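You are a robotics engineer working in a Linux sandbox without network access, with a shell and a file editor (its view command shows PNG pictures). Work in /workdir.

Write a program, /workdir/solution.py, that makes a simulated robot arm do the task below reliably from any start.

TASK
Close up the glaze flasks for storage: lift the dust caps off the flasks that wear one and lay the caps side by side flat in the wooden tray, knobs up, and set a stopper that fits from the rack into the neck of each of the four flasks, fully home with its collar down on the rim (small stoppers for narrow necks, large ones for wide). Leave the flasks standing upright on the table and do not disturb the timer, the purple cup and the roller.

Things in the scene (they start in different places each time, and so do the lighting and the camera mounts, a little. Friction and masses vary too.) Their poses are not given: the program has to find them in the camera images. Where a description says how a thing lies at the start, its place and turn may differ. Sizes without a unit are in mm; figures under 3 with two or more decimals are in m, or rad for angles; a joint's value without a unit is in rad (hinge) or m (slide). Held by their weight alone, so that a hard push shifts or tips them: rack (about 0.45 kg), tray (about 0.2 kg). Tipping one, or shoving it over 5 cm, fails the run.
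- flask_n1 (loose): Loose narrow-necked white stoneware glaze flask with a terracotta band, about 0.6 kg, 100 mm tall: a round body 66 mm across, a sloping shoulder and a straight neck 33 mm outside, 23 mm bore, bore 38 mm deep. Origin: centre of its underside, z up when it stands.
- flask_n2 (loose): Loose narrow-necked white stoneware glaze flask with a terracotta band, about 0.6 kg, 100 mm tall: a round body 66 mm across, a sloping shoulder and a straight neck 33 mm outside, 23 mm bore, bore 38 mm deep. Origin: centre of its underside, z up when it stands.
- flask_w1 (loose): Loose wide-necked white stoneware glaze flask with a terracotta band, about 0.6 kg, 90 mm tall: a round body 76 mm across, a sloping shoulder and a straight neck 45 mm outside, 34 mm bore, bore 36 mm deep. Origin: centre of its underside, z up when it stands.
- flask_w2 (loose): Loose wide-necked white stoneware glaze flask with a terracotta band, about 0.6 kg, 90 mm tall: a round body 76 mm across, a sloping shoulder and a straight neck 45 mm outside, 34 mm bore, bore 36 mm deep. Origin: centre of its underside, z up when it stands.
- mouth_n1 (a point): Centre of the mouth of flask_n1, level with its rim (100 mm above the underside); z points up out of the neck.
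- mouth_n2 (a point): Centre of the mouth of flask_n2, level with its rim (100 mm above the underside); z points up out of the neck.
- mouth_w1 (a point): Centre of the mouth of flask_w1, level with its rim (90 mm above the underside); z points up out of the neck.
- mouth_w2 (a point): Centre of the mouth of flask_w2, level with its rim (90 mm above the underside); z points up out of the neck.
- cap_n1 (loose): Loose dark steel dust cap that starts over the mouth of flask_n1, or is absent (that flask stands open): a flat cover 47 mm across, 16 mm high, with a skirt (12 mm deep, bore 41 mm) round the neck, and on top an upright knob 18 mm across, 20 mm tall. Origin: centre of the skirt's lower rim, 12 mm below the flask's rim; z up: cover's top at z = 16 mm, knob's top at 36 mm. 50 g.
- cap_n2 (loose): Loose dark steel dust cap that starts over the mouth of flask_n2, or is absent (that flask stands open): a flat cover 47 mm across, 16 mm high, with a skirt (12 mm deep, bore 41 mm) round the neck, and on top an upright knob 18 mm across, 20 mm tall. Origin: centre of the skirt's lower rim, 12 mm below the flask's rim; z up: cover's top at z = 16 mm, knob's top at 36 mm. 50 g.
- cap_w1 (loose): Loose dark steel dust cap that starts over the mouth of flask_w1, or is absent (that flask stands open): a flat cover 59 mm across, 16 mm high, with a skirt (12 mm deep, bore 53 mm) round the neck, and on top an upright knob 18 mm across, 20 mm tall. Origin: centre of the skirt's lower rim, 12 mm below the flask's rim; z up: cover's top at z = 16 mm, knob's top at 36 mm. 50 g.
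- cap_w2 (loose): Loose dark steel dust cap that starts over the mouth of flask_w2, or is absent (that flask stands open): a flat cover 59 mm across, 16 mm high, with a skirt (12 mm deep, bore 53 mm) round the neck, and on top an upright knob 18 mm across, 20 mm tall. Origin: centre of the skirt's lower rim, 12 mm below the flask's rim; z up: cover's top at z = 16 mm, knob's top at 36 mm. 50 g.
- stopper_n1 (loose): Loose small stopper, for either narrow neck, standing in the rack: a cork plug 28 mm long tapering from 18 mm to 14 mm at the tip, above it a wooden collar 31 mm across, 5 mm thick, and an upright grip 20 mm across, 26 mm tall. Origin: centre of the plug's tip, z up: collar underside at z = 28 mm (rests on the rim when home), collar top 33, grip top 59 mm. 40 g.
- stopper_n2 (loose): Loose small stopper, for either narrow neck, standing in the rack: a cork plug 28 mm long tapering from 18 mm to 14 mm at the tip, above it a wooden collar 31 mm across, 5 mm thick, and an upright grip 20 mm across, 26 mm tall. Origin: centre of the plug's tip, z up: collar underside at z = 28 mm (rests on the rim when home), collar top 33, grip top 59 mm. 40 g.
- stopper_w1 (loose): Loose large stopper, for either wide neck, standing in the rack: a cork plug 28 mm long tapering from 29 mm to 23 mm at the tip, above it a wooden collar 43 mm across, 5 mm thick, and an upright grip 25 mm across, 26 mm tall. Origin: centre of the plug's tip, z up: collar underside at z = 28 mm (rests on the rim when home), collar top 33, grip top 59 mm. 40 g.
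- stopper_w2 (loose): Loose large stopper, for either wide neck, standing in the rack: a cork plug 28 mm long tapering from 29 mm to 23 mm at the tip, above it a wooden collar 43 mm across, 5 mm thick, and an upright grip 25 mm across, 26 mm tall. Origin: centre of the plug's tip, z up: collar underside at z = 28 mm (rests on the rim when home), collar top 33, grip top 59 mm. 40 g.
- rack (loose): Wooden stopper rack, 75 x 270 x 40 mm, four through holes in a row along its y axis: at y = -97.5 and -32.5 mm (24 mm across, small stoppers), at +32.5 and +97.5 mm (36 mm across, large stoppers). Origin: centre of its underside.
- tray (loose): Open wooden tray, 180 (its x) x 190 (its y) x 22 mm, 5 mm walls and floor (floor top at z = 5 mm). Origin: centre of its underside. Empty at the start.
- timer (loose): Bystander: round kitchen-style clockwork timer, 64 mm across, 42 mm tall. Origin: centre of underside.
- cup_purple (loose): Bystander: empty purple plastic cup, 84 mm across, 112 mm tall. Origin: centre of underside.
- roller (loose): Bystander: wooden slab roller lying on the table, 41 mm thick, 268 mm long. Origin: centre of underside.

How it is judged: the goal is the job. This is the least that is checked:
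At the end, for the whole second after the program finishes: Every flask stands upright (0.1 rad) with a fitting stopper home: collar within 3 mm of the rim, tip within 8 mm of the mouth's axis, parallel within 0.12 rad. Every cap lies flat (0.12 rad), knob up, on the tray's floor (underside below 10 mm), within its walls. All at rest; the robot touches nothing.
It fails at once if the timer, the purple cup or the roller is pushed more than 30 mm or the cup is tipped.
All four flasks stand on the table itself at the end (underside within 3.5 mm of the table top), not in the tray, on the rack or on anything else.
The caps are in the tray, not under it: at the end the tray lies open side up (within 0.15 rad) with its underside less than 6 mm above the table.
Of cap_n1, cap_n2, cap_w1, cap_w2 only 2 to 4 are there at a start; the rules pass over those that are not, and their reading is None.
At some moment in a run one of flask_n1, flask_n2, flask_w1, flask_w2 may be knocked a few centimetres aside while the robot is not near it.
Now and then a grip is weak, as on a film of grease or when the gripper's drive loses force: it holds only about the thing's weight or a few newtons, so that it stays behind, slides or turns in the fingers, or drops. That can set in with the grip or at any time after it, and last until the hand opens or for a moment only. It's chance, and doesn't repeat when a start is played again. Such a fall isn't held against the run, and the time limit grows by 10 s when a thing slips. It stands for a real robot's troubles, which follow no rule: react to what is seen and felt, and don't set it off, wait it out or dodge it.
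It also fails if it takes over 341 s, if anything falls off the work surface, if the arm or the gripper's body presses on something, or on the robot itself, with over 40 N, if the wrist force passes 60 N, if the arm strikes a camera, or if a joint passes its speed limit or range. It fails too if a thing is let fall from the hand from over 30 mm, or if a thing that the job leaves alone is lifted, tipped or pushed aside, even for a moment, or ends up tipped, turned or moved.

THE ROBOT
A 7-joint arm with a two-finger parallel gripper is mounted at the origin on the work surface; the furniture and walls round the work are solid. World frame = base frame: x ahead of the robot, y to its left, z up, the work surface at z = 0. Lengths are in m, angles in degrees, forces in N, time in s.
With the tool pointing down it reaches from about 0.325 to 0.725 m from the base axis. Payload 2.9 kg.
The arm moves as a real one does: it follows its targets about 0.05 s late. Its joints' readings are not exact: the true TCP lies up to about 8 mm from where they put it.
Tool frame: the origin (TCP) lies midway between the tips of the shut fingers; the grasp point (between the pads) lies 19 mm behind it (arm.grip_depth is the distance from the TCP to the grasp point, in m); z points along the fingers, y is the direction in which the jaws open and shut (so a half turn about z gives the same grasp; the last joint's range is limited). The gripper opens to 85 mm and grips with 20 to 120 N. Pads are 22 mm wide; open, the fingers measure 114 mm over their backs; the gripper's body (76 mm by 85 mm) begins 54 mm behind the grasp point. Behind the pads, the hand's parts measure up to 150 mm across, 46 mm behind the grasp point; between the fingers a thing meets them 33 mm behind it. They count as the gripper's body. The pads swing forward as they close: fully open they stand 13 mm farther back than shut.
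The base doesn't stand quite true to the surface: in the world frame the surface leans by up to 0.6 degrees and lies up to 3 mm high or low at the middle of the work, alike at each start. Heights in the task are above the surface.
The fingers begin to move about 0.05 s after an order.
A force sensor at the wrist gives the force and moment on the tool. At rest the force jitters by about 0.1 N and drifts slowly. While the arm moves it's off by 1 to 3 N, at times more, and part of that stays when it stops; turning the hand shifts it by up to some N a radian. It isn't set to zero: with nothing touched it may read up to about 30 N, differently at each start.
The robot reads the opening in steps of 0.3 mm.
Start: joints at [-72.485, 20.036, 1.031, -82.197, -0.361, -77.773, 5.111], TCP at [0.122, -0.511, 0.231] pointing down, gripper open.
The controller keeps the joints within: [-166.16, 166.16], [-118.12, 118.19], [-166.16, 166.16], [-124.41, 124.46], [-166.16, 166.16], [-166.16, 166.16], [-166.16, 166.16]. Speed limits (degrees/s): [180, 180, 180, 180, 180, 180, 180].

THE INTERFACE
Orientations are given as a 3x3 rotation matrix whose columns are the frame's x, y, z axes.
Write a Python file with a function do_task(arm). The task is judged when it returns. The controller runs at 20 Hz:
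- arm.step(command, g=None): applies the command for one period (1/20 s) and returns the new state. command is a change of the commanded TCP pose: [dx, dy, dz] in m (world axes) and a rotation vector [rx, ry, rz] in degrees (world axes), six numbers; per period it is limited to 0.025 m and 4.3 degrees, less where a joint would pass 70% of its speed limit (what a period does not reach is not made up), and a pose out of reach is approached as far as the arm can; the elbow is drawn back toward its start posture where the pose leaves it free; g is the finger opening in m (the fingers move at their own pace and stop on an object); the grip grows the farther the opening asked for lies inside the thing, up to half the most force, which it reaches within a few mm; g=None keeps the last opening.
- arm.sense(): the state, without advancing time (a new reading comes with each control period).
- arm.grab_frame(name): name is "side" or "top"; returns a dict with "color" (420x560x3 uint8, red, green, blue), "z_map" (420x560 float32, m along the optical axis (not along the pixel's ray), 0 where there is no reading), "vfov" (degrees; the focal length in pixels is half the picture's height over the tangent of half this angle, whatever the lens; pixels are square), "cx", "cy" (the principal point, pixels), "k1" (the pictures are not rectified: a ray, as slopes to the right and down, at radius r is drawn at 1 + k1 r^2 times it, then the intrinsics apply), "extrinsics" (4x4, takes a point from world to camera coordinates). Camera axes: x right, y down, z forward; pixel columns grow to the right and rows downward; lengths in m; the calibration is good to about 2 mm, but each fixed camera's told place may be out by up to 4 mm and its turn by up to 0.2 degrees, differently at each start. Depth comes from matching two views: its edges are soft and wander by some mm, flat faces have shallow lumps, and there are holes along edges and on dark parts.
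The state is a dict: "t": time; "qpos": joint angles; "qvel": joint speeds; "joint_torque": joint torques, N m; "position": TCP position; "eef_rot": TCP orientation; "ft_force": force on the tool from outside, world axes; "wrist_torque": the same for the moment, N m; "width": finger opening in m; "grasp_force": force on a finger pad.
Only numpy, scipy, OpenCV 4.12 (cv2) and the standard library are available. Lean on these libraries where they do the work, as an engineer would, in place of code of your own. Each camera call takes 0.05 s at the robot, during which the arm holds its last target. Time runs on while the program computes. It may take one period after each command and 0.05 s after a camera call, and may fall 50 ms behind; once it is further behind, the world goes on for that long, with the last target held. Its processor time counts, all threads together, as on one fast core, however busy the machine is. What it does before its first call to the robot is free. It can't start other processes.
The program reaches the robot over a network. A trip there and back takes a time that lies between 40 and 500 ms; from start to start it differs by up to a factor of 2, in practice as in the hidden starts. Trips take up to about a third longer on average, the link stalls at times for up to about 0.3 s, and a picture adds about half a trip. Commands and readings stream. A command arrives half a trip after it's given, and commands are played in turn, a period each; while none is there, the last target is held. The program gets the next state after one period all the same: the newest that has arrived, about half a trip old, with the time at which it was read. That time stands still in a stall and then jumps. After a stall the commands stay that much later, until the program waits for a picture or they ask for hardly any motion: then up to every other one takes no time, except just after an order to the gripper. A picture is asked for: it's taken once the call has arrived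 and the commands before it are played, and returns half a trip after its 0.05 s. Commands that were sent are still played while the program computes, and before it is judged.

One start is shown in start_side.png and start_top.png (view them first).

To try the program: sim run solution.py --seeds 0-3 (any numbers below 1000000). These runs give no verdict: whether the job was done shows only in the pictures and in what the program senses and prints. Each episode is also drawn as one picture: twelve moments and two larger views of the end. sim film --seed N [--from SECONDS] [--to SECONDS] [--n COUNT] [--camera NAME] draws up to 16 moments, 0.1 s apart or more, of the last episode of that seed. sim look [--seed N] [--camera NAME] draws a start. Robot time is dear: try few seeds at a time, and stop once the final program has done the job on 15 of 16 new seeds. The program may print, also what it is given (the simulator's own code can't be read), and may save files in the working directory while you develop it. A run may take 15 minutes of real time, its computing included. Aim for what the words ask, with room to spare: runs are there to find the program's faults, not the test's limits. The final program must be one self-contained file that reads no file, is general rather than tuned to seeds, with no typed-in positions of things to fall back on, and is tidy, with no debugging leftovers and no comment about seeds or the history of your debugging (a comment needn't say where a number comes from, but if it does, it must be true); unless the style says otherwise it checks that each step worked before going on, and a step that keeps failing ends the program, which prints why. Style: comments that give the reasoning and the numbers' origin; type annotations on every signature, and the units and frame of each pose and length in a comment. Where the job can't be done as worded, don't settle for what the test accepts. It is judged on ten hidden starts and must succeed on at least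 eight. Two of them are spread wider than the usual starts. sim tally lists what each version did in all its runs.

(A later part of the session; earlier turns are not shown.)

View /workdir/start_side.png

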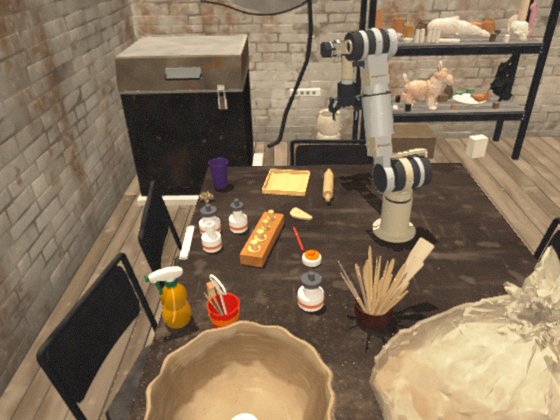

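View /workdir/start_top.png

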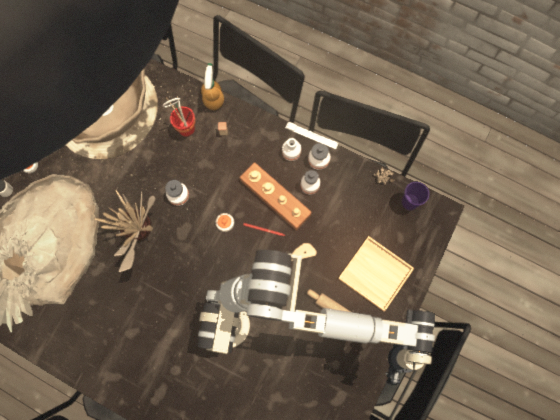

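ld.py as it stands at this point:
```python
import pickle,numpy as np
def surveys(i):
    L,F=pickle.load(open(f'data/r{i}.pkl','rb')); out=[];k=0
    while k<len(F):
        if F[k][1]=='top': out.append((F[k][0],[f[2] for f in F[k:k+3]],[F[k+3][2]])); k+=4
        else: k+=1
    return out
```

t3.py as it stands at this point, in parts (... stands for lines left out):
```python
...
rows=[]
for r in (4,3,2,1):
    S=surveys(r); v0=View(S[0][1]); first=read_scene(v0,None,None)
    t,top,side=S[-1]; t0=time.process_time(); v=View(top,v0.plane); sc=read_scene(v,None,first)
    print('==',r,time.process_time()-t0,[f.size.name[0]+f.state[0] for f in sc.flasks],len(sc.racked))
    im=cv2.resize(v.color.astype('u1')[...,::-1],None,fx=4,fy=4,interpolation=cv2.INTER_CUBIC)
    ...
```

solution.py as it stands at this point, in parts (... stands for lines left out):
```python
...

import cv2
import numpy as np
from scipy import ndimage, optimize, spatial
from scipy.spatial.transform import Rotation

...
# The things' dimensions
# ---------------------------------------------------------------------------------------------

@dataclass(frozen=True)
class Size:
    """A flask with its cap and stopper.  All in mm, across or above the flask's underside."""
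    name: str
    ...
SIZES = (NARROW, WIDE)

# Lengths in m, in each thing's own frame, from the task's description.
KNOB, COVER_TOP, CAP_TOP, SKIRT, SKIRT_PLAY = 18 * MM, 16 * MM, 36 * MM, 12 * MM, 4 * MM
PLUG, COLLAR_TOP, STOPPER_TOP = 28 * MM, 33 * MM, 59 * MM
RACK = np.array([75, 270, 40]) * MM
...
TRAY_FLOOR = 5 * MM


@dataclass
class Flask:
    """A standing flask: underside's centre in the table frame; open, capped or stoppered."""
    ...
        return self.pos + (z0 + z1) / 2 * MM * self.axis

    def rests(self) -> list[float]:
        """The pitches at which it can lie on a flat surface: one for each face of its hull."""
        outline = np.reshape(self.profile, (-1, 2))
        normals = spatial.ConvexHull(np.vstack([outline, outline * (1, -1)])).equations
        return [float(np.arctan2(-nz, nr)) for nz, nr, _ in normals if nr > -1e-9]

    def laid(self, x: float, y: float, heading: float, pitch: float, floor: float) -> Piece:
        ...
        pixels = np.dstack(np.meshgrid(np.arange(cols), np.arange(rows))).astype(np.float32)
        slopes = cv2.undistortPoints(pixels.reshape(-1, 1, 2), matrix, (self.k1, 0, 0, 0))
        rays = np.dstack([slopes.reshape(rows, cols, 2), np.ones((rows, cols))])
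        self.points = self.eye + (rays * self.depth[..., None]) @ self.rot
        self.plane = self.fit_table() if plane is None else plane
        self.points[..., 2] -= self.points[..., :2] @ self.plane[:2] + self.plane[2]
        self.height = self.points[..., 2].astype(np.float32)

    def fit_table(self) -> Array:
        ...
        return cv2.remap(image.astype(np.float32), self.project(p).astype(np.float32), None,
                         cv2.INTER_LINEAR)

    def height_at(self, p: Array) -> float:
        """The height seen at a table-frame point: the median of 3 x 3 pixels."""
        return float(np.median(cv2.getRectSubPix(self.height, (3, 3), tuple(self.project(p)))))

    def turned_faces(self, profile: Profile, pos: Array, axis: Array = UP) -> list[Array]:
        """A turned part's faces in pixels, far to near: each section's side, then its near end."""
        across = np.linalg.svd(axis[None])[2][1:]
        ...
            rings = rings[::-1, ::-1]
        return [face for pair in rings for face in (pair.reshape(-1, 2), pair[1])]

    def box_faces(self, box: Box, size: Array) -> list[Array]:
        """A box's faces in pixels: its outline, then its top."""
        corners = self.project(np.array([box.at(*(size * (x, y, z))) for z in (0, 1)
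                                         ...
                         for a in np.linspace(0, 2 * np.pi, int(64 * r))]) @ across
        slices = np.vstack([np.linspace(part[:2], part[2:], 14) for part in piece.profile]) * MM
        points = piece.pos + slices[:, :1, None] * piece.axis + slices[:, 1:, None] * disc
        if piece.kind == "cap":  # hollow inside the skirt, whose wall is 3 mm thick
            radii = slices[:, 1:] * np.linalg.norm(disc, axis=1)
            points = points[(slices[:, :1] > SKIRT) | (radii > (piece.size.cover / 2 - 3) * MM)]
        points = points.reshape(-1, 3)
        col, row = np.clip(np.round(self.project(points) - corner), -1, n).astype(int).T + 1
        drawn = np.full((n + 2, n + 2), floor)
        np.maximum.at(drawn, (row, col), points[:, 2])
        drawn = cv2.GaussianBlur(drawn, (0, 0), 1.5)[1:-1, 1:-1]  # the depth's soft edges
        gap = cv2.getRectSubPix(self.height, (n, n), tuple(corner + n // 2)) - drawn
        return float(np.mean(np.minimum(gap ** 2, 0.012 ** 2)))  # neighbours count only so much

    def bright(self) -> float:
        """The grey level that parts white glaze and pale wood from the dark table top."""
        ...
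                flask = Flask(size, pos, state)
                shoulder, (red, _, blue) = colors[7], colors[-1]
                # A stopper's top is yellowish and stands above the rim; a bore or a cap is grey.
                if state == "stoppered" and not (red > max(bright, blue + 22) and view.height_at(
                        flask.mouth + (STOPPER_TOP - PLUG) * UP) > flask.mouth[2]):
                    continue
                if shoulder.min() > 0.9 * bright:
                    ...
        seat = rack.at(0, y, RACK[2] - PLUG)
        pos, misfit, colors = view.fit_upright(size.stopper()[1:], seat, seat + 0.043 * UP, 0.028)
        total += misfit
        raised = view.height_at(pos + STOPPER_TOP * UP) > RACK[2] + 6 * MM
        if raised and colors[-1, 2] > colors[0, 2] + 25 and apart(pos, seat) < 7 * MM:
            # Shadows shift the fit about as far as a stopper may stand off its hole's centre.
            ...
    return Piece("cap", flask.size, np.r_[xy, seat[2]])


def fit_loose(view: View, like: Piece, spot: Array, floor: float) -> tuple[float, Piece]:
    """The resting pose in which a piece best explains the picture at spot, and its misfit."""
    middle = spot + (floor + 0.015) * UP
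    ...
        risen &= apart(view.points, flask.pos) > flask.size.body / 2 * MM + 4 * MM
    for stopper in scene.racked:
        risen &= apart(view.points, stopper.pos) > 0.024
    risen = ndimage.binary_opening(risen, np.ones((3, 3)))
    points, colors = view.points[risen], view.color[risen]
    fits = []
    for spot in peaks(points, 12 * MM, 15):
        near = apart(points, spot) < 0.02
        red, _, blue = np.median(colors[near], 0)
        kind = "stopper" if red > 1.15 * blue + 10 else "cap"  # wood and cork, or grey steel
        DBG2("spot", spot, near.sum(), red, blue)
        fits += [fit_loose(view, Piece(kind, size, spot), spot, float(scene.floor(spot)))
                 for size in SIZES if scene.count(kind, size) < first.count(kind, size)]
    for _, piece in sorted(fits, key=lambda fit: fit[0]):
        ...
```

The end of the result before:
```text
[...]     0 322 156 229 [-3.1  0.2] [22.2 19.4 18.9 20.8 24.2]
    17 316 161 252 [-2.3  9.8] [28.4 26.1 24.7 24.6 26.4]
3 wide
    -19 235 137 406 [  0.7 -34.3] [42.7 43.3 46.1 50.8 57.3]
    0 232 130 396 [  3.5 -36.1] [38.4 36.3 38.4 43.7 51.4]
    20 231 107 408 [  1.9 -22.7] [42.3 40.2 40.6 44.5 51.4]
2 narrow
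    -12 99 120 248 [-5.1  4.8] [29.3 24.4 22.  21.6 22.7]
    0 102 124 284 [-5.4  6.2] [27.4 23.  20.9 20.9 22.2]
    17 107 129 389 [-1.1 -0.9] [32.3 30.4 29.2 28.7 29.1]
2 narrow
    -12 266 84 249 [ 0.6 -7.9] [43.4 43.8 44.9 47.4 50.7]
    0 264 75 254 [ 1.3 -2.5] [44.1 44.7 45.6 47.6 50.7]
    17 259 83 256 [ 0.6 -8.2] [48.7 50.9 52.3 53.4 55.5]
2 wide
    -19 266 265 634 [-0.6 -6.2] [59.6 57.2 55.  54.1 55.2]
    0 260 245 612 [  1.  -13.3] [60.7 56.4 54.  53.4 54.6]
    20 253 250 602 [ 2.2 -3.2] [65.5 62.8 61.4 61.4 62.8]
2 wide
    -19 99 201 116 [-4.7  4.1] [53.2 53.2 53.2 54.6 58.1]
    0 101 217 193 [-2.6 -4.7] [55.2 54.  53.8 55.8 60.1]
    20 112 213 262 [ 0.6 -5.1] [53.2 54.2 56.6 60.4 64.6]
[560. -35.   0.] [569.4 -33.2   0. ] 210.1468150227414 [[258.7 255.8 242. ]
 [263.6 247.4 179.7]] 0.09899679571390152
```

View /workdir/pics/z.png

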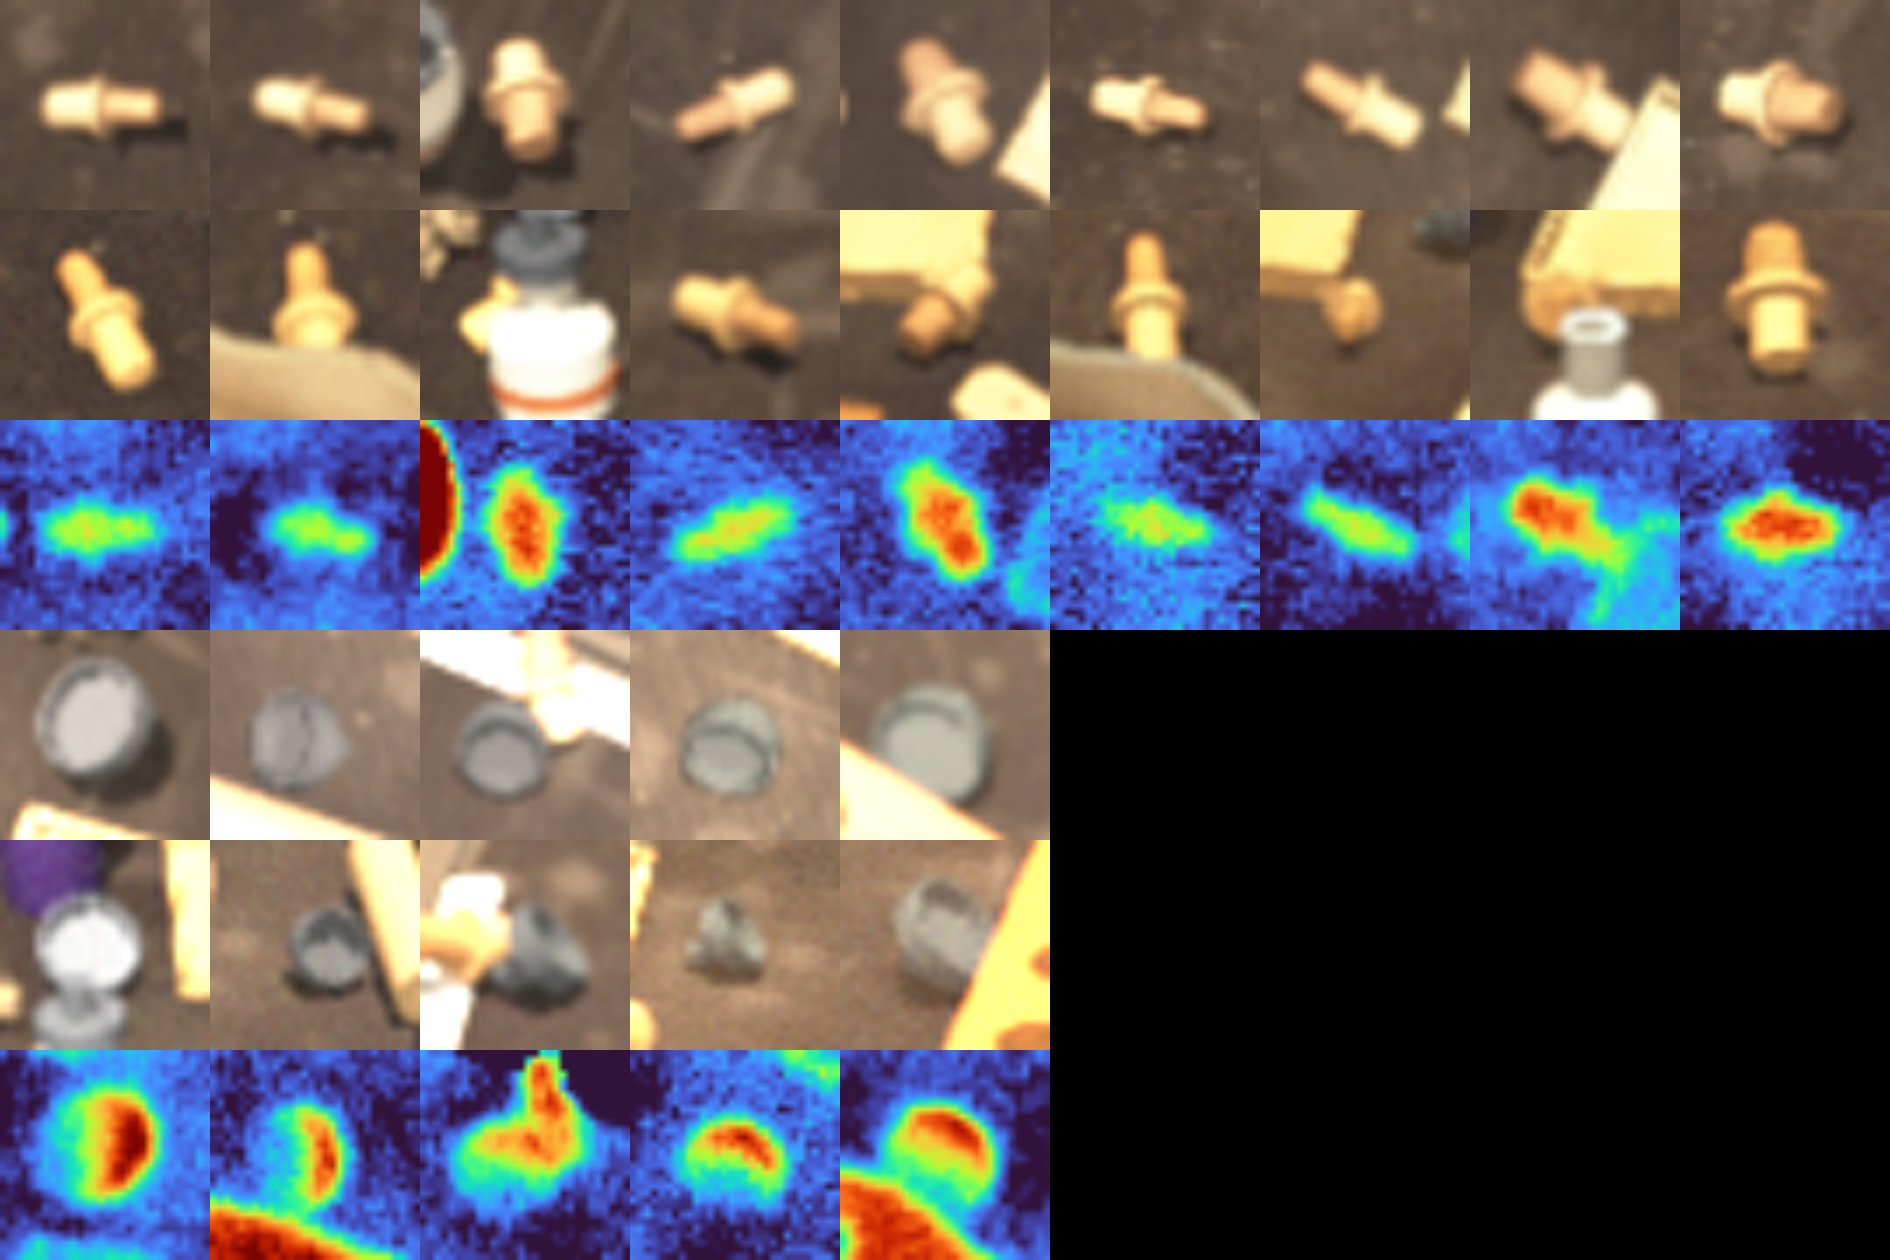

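```bash
cd /workdir; python3 - <<'E'
s=open('solution.py').read()
a=s.index('    def height_at'); b=s.index('    def turned_faces')
s=s[:a]+'''    def top_at(self, p: Array) -> float:
        """The height of the top of what stands at a table-frame point."""
        near = cv2.getRectSubPix(self.points.astype(np.float32), (15, 15), tuple(self.project(p)))
        heights = near[apart(near, p) < 0.016][:, 2]
        return float(np.percentile(heights, 85)) if len(heights) else 0.0

'''+s[b:]
s=s.replace("self.points = self.eye + (rays * self.depth[..., None]) @ self.rot","self.points = (self.eye + (rays * self.depth[..., None]) @ self.rot).astype(np.float32)")
s=s.replace("self.height = self.points[..., 2].astype(np.float32)","self.height = self.points[..., 2].copy()")
a=s.index('    def top_at'); b=s.index('    def turned_faces')
s=s[:a]+'''    def top_at(self, p: Array) -> float:
        """The height of the top of what stands at a table-frame point."""
        col, row = np.maximum(self.project(p).astype(int) - 7, 0)
        near = self.points[row:row + 16, col:col + 16]
        heights = near[apart(near, p) < 0.016][:, 2]
        return float(np.percentile(heights, 85)) if len(heights) else 0.0

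'''+s[b:]
s=s.replace('''view.height_at(
                        flask.mouth + (STOPPER_TOP - PLUG) * UP) > flask.mouth[2]):''','''
                                                 view.top_at(flask.mouth) > flask.mouth[2] + 3 * MM):''')
s=s.replace("view.height_at(pos + STOPPER_TOP * UP) > RACK[2] + 6 * MM","view.top_at(pos + COLLAR_TOP * UP) > RACK[2] + 10 * MM")
s=s.replace('''    def box_faces''','''    def piece_faces(self, piece: Piece) -> list[Array]:
        """A piece's faces in pixels; a cap that shows its underside also shows its hollow."""
        faces = self.turned_faces(piece.profile, piece.pos, piece.axis)
        if piece.kind == "cap":
            bore = piece.size.cover / 2 - SKIRT_WALL / MM
            opening, bottom = (self.turned_faces([(z, bore, z, bore)], piece.pos, piece.axis)[1]
                               .astype(np.float32) for z in (0, SKIRT / MM))
            area, in_sight = cv2.intersectConvexConvex(opening, bottom)
            hollow = [opening, in_sight[:, 0] if area > 0 else opening]
            faces = faces + hollow if piece.axis @ (self.eye - piece.pos) < 0 else hollow + faces
        return faces

    def box_faces''')
s=s.replace("KNOB, COVER_TOP, CAP_TOP, SKIRT, SKIRT_PLAY = 18 * MM, 16 * MM, 36 * MM, 12 * MM, 4 * MM","KNOB, COVER_TOP, CAP_TOP = 18 * MM, 16 * MM, 36 * MM\nSKIRT, SKIRT_WALL, SKIRT_PLAY = 12 * MM, 3 * MM, 4 * MM")
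s=s.replace('''        if piece.kind == "cap":  # hollow inside the skirt, whose wall is 3 mm thick
            radii = slices[:, 1:] * np.linalg.norm(disc, axis=1)
            points = points[(slices[:, :1] > SKIRT) | (radii > (piece.size.cover / 2 - 3) * MM)]''','''        if piece.kind == "cap":  # hollow inside the skirt
            in_wall = slices[:, 1:] * (1 - np.linalg.norm(disc, axis=1)) < SKIRT_WALL
            points = points[(slices[:, :1] > SKIRT) | in_wall]''')
s=s.replace('''        drawn = cv2.GaussianBlur(drawn, (0, 0), 1.5)[1:-1, 1:-1]  # the depth's soft edges
        gap = cv2.getRectSubPix(self.height, (n, n), tuple(corner + n // 2)) - drawn
        return float(np.mean(np.minimum(gap ** 2, 0.012 ** 2)))  # neighbours count only so much
''','''        # The depth's edges are soft and wander by a pixel or two, and it has shallow lumps.
        drawn = cv2.GaussianBlur(drawn, (0, 0), 1.7)[1:-1, 1:-1]
        seen = cv2.getRectSubPix(self.height, (n + 4, n + 4), tuple(corner + n // 2))
        gaps = (sliding_window_view(seen, (n, n)) - drawn).reshape(-1, n * n)
        gaps -= np.clip(np.median(gaps, 1, keepdims=True), -4 * MM, 4 * MM)
        return float(np.minimum(gaps ** 2, 0.01 ** 2).mean(1).min())  # capped, for neighbours
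''').replace("from scipy import ndimage","from numpy.lib.stride_tricks import sliding_window_view\nfrom scipy import ndimage")
s=s.replace('''        """The pitches at which it can lie on a flat surface: one for each face of its hull."""
        outline = np.reshape(self.profile, (-1, 2))
        normals = spatial.ConvexHull(np.vstack([outline, outline * (1, -1)])).equations
        return [float(np.arctan2(-nz, nr)) for nz, nr, _ in normals if nr > -1e-9]''','''        """The pitches at which it can lie on a flat surface: one for each broad face of its hull."""
        outline = np.reshape(self.profile, (-1, 2))
        hull = spatial.ConvexHull(np.vstack([outline, outline * (1, -1)]))
        lengths = np.linalg.norm(np.diff(hull.points[hull.simplices], axis=1)[:, 0], axis=1)
        return [float(np.arctan2(-nz, nr)) for nz, nr, _ in hull.equations[lengths > 10]
                if nr > -1e-9]''')
a=s.index('def fit_loose'); b=s.index('@dataclass\nclass Scene')
s=s[:a]+'''def fit_loose(scene: Scene, like: Piece, spot: Array) -> tuple[float, Piece]:
    """The resting pose in which a piece best explains the pictures at spot, and its misfit."""
    top, side, floor = scene.top, scene.side, float(scene.floor(spot))
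    middle = spot + (floor + 0.018) * UP

    def fit(pitch: float, heading: float) -> tuple[float, Piece]:
        """Fit the place, and the heading of a piece that is not on end."""
        def lay(q: Array) -> Piece:
            """The piece for the parameters x, y and perhaps heading."""
            return like.laid(q[0], q[1], q[2] if len(q) > 2 else heading, pitch, floor)

        guess = np.r_[spot[:2], heading][:2 if abs(pitch) > 1.5 else 3]
        q, misfit, _ = top.fit(lambda u: top.piece_faces(lay(u)), guess,
                               (MM, MM, 0.05)[:len(guess)], middle, 0.042)
        piece = lay(q)
        # The outline from above tells place and heading; heights and the side view tell the
        # pitch.  The side camera is out by its own few mm, so it gets its own place.
        m2 = side.fit(lambda xy: side.piece_faces(lay(np.r_[xy, q[2:]])), q[:2], (MM, MM),
                           middle, 0.042)[1]
        hm = top.height_misfit(piece, floor, middle)
        DBG2("   ", like.kind, like.size.name, np.degrees([pitch, *q[2:]]).round(), q[:2] * 1e3, round(misfit), round(m2), round(hm * 1e6, 1))
        misfit *= m2 * hm
        if piece.kind == "stopper" and abs(pitch) < 1.5:
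            # A large stopper has nearly the same outline either way round, but cork is darker.
            plug, grip = top.sample(top.color[..., 1], piece.pos + np.array(
                [[[PLUG / 2], [(COLLAR_TOP + STOPPER_TOP) / 2]]]) * piece.axis)[0]
            misfit *= 1 if plug < grip else 2
        return misfit, piece

    fits = []
    for pitch in like.rests():
        if abs(pitch) > 1.5:
            fits.append(fit(pitch, 0.0))
            continue
        heading = min(np.radians(np.arange(0, 360, 30)), key=lambda h: top.height_misfit(
            like.laid(spot[0], spot[1], h, pitch, floor), floor, middle))
        fits += [fit(pitch, heading), fit(pitch, heading + np.pi)]
    return min(fits, key=lambda f: f[0])


'''+s[b:]
s=s.replace("fit_loose(view, Piece(kind, size, spot), spot, float(scene.floor(spot)))","fit_loose(scene, Piece(kind, size, spot), spot)")
s=s.replace('''    risen = ndimage.binary_opening(risen, np.ones((3, 3)))
''','''    # The depth flickers along the edges of tall things; their colour does not.
    changed = abs(view.color - first.top.color).max(2) > 10
    risen = ndimage.binary_opening(risen & ndimage.binary_closing(changed), np.ones((3, 3)))
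''').replace("peaks(points, 12 * MM, 15)","peaks(points, 12 * MM, 22)")
open('solution.py','w').write(s)
E
sed -i 's/v=View(top,v0.plane); sc=read_scene(v,None,first)/v=View(top,v0.plane); sc=read_scene(v,View(side),first)/' t3.py
cat > t5.py <<'E'
from ld import *
from solution import *; cv2.setNumThreads(1)
import collections; D=collections.defaultdict(list)
for r in range(5):
  for t,top,side in surveys(r):
    v=View(top)
    for f in find_flasks(v): D[f.size.name,f.state].append(round((v.top_at(f.mouth)-f.mouth[2])*1e3))
    rack,_=find_rack_and_tray(v); D['rack'].append([round((v.top_at(rack.at(0,y,.045))-.04)*1e3) for y,_ in RACK_HOLES])
for k in D: print(k,sorted(D[k]))
E
OMP_NUM_THREADS=1 python3 t5.py & OMP_NUM_THREADS=1 python3 t3.py v > o.txt; wait; cat o.txt
```

View /workdir/pics/z.png

```text
('wide', 'capped') [-17, 13, 15, 16, 16, 18, 18, 19, 19, 20, 20, 21]
('narrow', 'capped') [12, 12, 13, 14, 14, 15, 15, 15, 15, 16, 16, 16, 16, 17, 18, 18]
rack [[-26, -25, -5, -1], [-15, -15, -4, -3], [-13, -18, -5, -2], [-13, -13, 2, 23], [-9, -11, -1, 22], [-7, -3, -16, -23], [-6, -4, -17, -24], [20, 24, 26, 27], [23, 25, 28, 27], [24, 23, 27, 28], [24, 23, 29, 28], [24, 24, 27, 26], [25, 25, 25, 26], [26, 25, 24, 23], [26, 28, 23, 24], [26, 28, 25, 24], [27, 29, 23, 23]]
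('wide', 'open') [-21, -21, -20, -20, -20, -19, -19, -18, -18, -17, -17, -16, -16, -16, -15, -15, -15, -14, -14, -13]
('narrow', 'open') [-19, -18, -18, -17, -15, -15, -14, -14, -14, -13, -13, -13, -13, -13, -12, -11]
('wide', 'stoppered') [23, 27]
('narrow', 'stoppered') [17, 20]
spot [0.296 0.382 0.   ] 74 244.33334 132.0
    stopper narrow [-90.] [293.274 388.933] 253 254 36.3
    stopper narrow [ 17. 119.] [298.534 384.742] 135 219 14.0
    stopper narrow [ 17. 291.] [300.087 381.655] 175 102 12.8
    stopper narrow [90.] [290.943 382.831] 263 244 38.9
    stopper narrow [-12. 112.] [299.963 381.099] 134 82 12.0
    stopper narrow [-12. 300.] [299.816 382.803] 166 205 11.7
    stopper wide [-90.] [289.533 382.663] 273 307 49.1
    stopper wide [ 20. 124.] [298.186 382.925] 263 284 40.6
    stopper wide [ 20. 297.] [302.557 377.429] 259 201 40.0
    stopper wide [90.] [288.356 381.103] 265 288 51.0
    stopper wide [-19. 296.] [299.302 381.018] 256 216 41.5
    stopper wide [-19. 480.] [301.584 378.847] 269 214 41.6
spot [0.437 0.457 0.   ] 56 246.16666 135.16667
    stopper narrow [-90.] [431.947 464.923] 269 263 36.9
    stopper narrow [ 17. 280.] [440.108 464.203] 176 275 18.1
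    stopper narrow [ 17. 468.] [439.016 466.974] 141 293 21.9
    stopper narrow [90.] [429.062 462.357] 267 293 37.9
    stopper narrow [-12.  99.] [439.746 463.098] 137 229 17.4
    stopper narrow [-12. 289.] [440.347 463.73 ] 170 305 18.8
    stopper wide [-90.] [428.229 463.025] 269 292 49.1
    stopper wide [ 20. 119.] [440.414 461.322] 261 233 48.6
    stopper wide [ 20. 284.] [441.554 458.994] 259 313 47.1
    stopper wide [90.] [427.697 462.095] 261 302 49.6
    stopper wide [-19. 292.] [439.101 459.121] 266 244 45.4
    stopper wide [-19. 467.] [441.462 460.649] 268 322 48.9
spot [0.587 0.16  0.   ] 81 246.66667 140.66667
    stopper narrow [-90.] [594.595 149.755] 735 818 52.1
    stopper narrow [ 17. 277.] [599.176 156.798] 596 868 48.9
    stopper narrow [ 17. 452.] [594.43  157.248] 689 873 56.4
    stopper narrow [90.] [593.868 146.795] 731 803 52.8
    stopper narrow [-12. 132.] [582.6   150.359] 718 869 59.5
    stopper narrow [-12. 289.] [599.205 155.62 ] 598 879 53.9
    stopper wide [-90.] [595.148 146.589] 595 749 51.9
    stopper wide [ 20. 313.] [584.388 150.114] 637 770 46.6
    stopper wide [ 20. 471.] [596.397 154.313] 508 811 42.2
    stopper wide [90.] [594.155 146.034] 596 747 52.6
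    stopper wide [-19. 134.] [583.337 150.071] 631 756 47.5
    stopper wide [-19. 292.] [596.62  153.213] 505 811 41.3
spot [ 0.647 -0.14   0.   ] 89 240.33333 131.66667
    stopper narrow [-90.] [ 658.492 -136.695] 480 849 38.4
    stopper narrow [ 17. 211.] [ 659.279 -137.661] 383 755 30.4
    stopper narrow [ 17. 393.] [ 658.021 -138.031] 418 691 36.9
    stopper narrow [90.] [ 654.133 -139.723] 482 765 40.9
    stopper narrow [-12.  30.] [ 658.062 -138.   ] 370 736 33.4
    stopper narrow [-12. 214.] [ 658.13 -138.39] 433 702 35.9
    stopper wide [-90.] [ 657.81  -135.965] 445 819 48.2
    stopper wide [ 20. 210.] [ 655.435 -140.047] 342 621 27.2
    stopper wide [ 20. 400.] [ 655.805 -140.429] 435 512 33.6
    stopper wide [90.] [ 656.788 -136.062] 448 725 48.7
    stopper wide [-19.  31.] [ 655.925 -139.901] 339 621 27.3
    stopper wide [-19. 212.] [ 652.862 -140.195] 417 506 30.1
spot [ 0.65  -0.296  0.   ] 110 143.83334 132.83334
    cap wide [90.] [ 657.87 -284.67] 228 233 37.0
    cap wide [-90.] [ 652.293 -284.464] 204 228 46.0
    cap wide [-0. 93.] [ 651.829 -292.599] 258 215 44.4
    cap wide [ -0. 272.] [ 652.298 -290.208] 292 172 47.2
    cap wide [-46. 270.] [ 649.851 -294.078] 143 180 28.6
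    cap wide [-46. 411.] [ 653.4  -286.63] 130 375 50.0
spot [ 0.734 -0.425  0.   ] 37 78.333336 88.666664
    cap wide [90.] [ 738.358 -411.032] 174 183 85.5
    cap wide [-90.] [ 741.87  -415.078] 199 164 83.3
    cap wide [ -0. 132.] [ 732.149 -409.919] 201 191 79.0
    cap wide [ -0. 302.] [ 735.836 -425.093] 270 177 80.5
    cap wide [-46.  99.] [ 731.771 -410.079] 180 207 88.5
    cap wide [-46. 334.] [ 739.264 -419.665] 197 157 84.6
== 4 6.61556124 ['nc', 'wo', 'no', 'wo'] 0
  -> stopper narrow [0.3   0.381 0.016] [112. -12.]
  -> stopper narrow [0.44  0.463 0.016] [ 99. -12.]
  -> cap wide [ 0.65  -0.294  0.026] [270. -46.]
  -> stopper wide [ 0.656 -0.14   0.021] [ 31. -19.]
  -> stopper wide [0.597 0.153 0.021] [292. -19.]
   cap off [ 0.823 -4.204]
   cap off [ 1.357 -2.204]
spot [ 0.287 -0.326  0.   ] 85 105.333336 98.0
    cap narrow [90.] [ 284.19  -319.725] 132 124 35.8
    cap narrow [-90.] [ 285.824 -319.837] 136 146 52.8
    cap narrow [ -0. 131.] [ 291.174 -323.422] 148 149 43.5
    cap narrow [ -0. 310.] [ 286.322 -320.743] 165 156 44.3
    cap narrow [-36. 328.] [ 283.831 -318.466] 138 188 34.9
    cap narrow [-36. 476.] [ 287.134 -326.215] 139 163 41.3
spot [ 0.38  -0.206  0.   ] 99 245.66667 146.0
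    stopper narrow [-90.] [ 381.363 -206.937] 304 539 36.7
    stopper narrow [ 17. 231.] [ 384.392 -205.7  ] 163 537 27.3
    stopper narrow [ 17. 415.] [ 384.767 -204.638] 200 614 31.2
    stopper narrow [90.] [ 381.416 -206.453] 303 526 39.9
    stopper narrow [-12. 237.] [ 384.59  -205.094] 184 582 30.4
    stopper narrow [-12. 413.] [ 383.843 -206.452] 182 558 30.9
    stopper wide [-90.] [ 379.536 -208.194] 249 420 47.7
    stopper wide [ 20. 231.] [ 382.275 -207.117] 107 456 18.7
    stopper wide [ 20. 418.] [ 384.26  -203.962] 138 471 25.3
    stopper wide [90.] [ 378.324 -209.113] 249 421 47.4
    stopper wide [-19.  51.] [ 382.527 -206.728] 116 458 19.7
    stopper wide [-19. 238.] [ 383.363 -205.122] 142 467 26.3
spot [0.389 0.265 0.   ] 69 242.33333 136.66667
    stopper narrow [-90.] [398.849 259.839] 274 272 36.2
    stopper narrow [ 17. 150.] [390.962 268.845] 199 206 13.5
    stopper narrow [ 17. 316.] [393.087 267.668] 170 255 15.7
    stopper narrow [90.] [398.491 261.957] 290 302 40.0
    stopper narrow [-12. 327.] [391.421 269.065] 172 196 12.5
    stopper narrow [-12. 499.] [392.879 267.722] 187 250 12.0
    stopper wide [-90.] [401.397 263.098] 297 307 47.2
    stopper wide [ 20. 314.] [389.497 268.194] 269 305 41.8
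    stopper wide [ 20. 512.] [386.858 266.188] 279 250 38.6
    stopper wide [90.] [400.69  263.275] 307 307 48.9
    stopper wide [-19. 317.] [390.793 268.924] 292 278 38.5
    stopper wide [-19. 496.] [388.293 266.901] 271 313 41.9
spot [0.704 0.034 0.   ] 98 109.333336 100.83333
    cap narrow [90.] [691.949  33.765] 691 497 52.5
    cap narrow [-90.] [711.184  34.192] 602 326 39.3
    cap narrow [-0. 71.] [725.867  33.277] 481 335 50.2
    cap narrow [ -0. 234.] [706.479  31.449] 676 331 44.5
    cap narrow [-36.  -8.] [710.312  37.624] 544 306 38.4
    cap narrow [-36. 160.] [718.184  38.274] 492 440 41.1
== 3 3.8825640220000004 ['no', 'no', 'wo', 'wo'] 1
  -> stopper narrow [0.391 0.269 0.016] [327. -12.]
  -> cap narrow [ 0.284 -0.32   0.008] [ 0. 90.]
  -> stopper wide [ 0.382 -0.207  0.021] [231.  20.]
  -> cap narrow [0.71  0.038 0.024] [ -8. -36.]
   cap off [-0.64  -0.532]
   cap off [-0.279 -0.261]
spot [ 0.38  -0.338  0.   ] 97 113.333336 100.333336
    cap narrow [90.] [ 374.352 -338.803] 76 93 27.7
    cap narrow [-90.] [ 379.967 -341.223] 82 112 41.3
    cap narrow [ -0. -11.] [ 372.109 -339.358] 74 128 31.7
    cap narrow [ -0. 178.] [ 384.172 -339.483] 71 123 35.2
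    cap narrow [-36.  -1.] [ 369.787 -338.455] 58 102 16.8
    cap narrow [-36. 178.] [ 380.735 -339.434] 71 110 36.0
    cap wide [90.] [ 380.653 -341.943] 85 105 33.7
    cap wide [-90.] [ 376.289 -339.324] 80 113 65.7
    cap wide [ -0. 246.] [ 379.249 -340.395] 80 125 48.1
    cap wide [ -0. 432.] [ 377.387 -344.863] 80 117 53.3
    cap wide [-46. -10.] [ 378.453 -339.242] 79 116 47.2
    cap wide [-46. 176.] [ 382.817 -340.137] 81 109 51.0
spot [ 0.431 -0.227  0.   ] 62 252.0 155.0
    stopper narrow [-90.] [ 429.833 -232.86 ] 210 199 38.8
    stopper narrow [17. 87.] [ 434.641 -226.942] 114 167 21.6
    stopper narrow [ 17. 259.] [ 434.262 -228.295] 76 172 22.1
    stopper narrow [90.] [ 428.526 -230.999] 216 210 42.0
    stopper narrow [-12. 266.] [ 434.231 -227.655] 77 170 18.8
    stopper narrow [-12. 440.] [ 434.48  -228.559] 101 175 18.7
    stopper wide [-90.] [ 428.486 -236.544] 237 197 54.7
    stopper wide [20. 95.] [ 430.322 -223.183] 207 170 47.1
    stopper wide [ 20. 260.] [ 433.371 -226.214] 196 179 47.7
    stopper wide [90.] [ 424.809 -234.831] 234 193 56.9
    stopper wide [-19.  79.] [ 433.575 -224.917] 194 180 49.0
    stopper wide [-19. 274.] [ 430.089 -225.744] 221 168 48.2
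spot [0.431 0.448 0.   ] 62 247.33334 141.5
    stopper narrow [-90.] [427.582 457.35 ] 218 306 38.2
    stopper narrow [ 17. 280.] [430.351 449.929] 145 275 22.0
    stopper narrow [ 17. 467.] [428.962 452.343] 130 333 20.8
    stopper narrow [90.] [427.367 459.255] 227 335 45.7
    stopper narrow [-12. 100.] [430.121 448.225] 120 234 19.1
    stopper narrow [-12. 285.] [429.474 448.961] 145 318 20.2
    stopper wide [-90.] [430.077 456.257] 254 298 55.8
    stopper wide [20. 66.] [433.559 463.199] 250 298 44.5
    stopper wide [ 20. 204.] [428.334 455.517] 197 321 54.3
    stopper wide [90.] [431.342 456.412] 265 298 57.2
    stopper wide [-19. 257.] [431.253 456.98 ] 264 308 43.5
    stopper wide [-19. 405.] [429.918 456.458] 232 311 52.2
spot [0.479 0.337 0.   ] 87 242.0 131.66667
    stopper narrow [-90.] [482.866 344.514] 314 176 33.1
    stopper narrow [ 17. 276.] [487.674 347.333] 188 158 26.5
    stopper narrow [ 17. 472.] [486.546 349.933] 210 268 28.2
    stopper narrow [90.] [480.904 340.79 ] 308 181 38.4
    stopper narrow [-12. 290.] [486.689 347.921] 219 245 28.5
    stopper narrow [-12. 462.] [487.69  345.522] 182 182 28.1
    stopper wide [-90.] [480.862 342.08 ] 288 217 45.3
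    stopper wide [ 20. 276.] [485.508 341.518] 194 162 28.5
    stopper wide [ 20. 468.] [485.332 343.671] 251 259 30.4
    stopper wide [90.] [480.138 340.849] 289 219 47.8
    stopper wide [-19. 292.] [485.052 346.697] 222 282 28.8
    stopper wide [-19. 458.] [485.754 342.558] 202 128 27.7
spot [0.536 0.079 0.   ] 101 127.666664 114.0
    cap narrow [90.] [524.268  85.136] 185 261 41.7
    cap narrow [-90.] [523.192  82.734] 186 288 37.6
    cap narrow [ -0. 163.] [525.462  79.379] 206 232 43.6
    cap narrow [ -0. 352.] [522.056  80.372] 223 243 41.9
    cap narrow [-36.  43.] [518.052  82.174] 197 307 37.5
    cap narrow [-36. 173.] [520.603  80.892] 182 279 51.8
    cap wide [90.] [529.673  88.278] 197 329 35.3
    cap wide [-90.] [522.923  86.838] 196 304 39.6
    cap wide [ -0. 115.] [525.285  74.887] 248 264 54.2
    cap wide [ -0. 265.] [523.621  80.944] 218 308 52.0
    cap wide [-46. -56.] [525.055  75.551] 188 321 42.6
    cap wide [-46. 182.] [522.844  84.052] 180 255 53.7
spot [ 0.59  -0.242  0.   ] 91 243.33333 135.33333
    stopper narrow [-90.] [ 593.727 -250.455] 320 587 38.4
    stopper narrow [17. 86.] [ 597.539 -252.029] 167 657 20.8
    stopper narrow [ 17. 252.] [ 597.087 -251.883] 168 629 27.8
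    stopper narrow [90.] [ 592.025 -250.497] 321 583 44.2
    stopper narrow [-12. 261.] [ 597.718 -251.573] 166 666 26.1
    stopper narrow [-12. 436.] [ 597.265 -252.551] 169 608 25.1
    stopper wide [-90.] [ 590.772 -246.257] 301 566 47.4
    stopper wide [20. 85.] [ 596.029 -247.603] 179 605 22.4
    stopper wide [ 20. 252.] [ 595.279 -252.745] 170 561 32.2
    stopper wide [90.] [ 590.277 -246.489] 301 559 49.6
    stopper wide [-19. 264.] [ 596.395 -249.834] 183 602 23.1
    stopper wide [-19. 433.] [ 595.76  -251.822] 176 565 32.6
== 2 6.413068621000001 ['no', 'wo', 'no', 'wo'] 0
  -> cap narrow [ 0.37  -0.338  0.024] [ -1. -36.]
  -> stopper narrow [ 0.434 -0.228  0.016] [266. -12.]
  -> stopper narrow [0.43  0.448 0.016] [100. -12.]
  -> stopper wide [0.486 0.343 0.021] [458. -19.]
  -> cap wide [0.53  0.088 0.008] [ 0. 90.]
  -> stopper wide [ 0.596 -0.25   0.021] [264. -19.]
   cap off [ 0.588 -0.08 ]
   cap off [ 0.014 -0.016]
spot [ 0.392 -0.395  0.   ] 109 161.0 141.66667
    cap narrow [90.] [ 391.062 -395.241] 233 428 16.8
    cap narrow [-90.] [ 391.065 -395.419] 245 505 25.0
    cap narrow [ -0. 283.] [ 388.902 -392.875] 376 497 38.4
    cap narrow [ -0. 462.] [ 391.836 -397.62 ] 380 505 42.9
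    cap narrow [-36. 299.] [ 391.521 -394.572] 259 506 28.3
    cap narrow [-36. 475.] [ 390.75  -395.544] 304 535 33.2
    cap wide [90.] [ 393.311 -396.328] 96 462 13.0
    cap wide [-90.] [ 391.76  -396.038] 113 516 54.6
    cap wide [ -0. 276.] [ 387.951 -393.726] 337 414 54.2
    cap wide [ -0. 453.] [ 388.431 -396.788] 339 429 57.2
    cap wide [-46. 261.] [ 389.042 -394.348] 131 445 45.8
    cap wide [-46. 421.] [ 389.041 -395.46 ] 146 560 48.3
spot [ 0.467 -0.377  0.   ] 111 159.0 138.0
    cap narrow [90.] [ 469.904 -382.261] 100 385 16.1
    cap narrow [-90.] [ 465.803 -381.339] 117 363 37.2
    cap narrow [ -0. 147.] [ 466.973 -382.317] 197 353 36.8
    cap narrow [ -0. 339.] [ 459.555 -378.224] 192 359 38.3
    cap narrow [-36.  39.] [ 464.545 -380.669] 123 362 27.1
    cap narrow [-36. 238.] [ 466.296 -378.618] 143 346 31.6
    cap wide [90.] [ 466.594 -379.238] 246 398 22.7
    cap wide [-90.] [ 463.325 -379.363] 157 370 54.3
    cap wide [ -0. 237.] [ 467.659 -376.15 ] 257 333 53.8
    cap wide [ -0. 410.] [ 464.416 -377.839] 294 336 52.4
    cap wide [-46.  28.] [ 467.115 -377.142] 134 377 43.0
    cap wide [-46. 182.] [ 467.907 -380.43 ] 200 353 51.7
== 1 2.80605259 ['ws', 'ws', 'ns', 'ns'] 0
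  -> cap wide [ 0.393 -0.396  0.013] [ 0. 90.]
  -> cap narrow [ 0.47  -0.382  0.013] [ 0. 90.]
   cap off [-2.429  2.403]
   cap off [-1.221  2.827]
```

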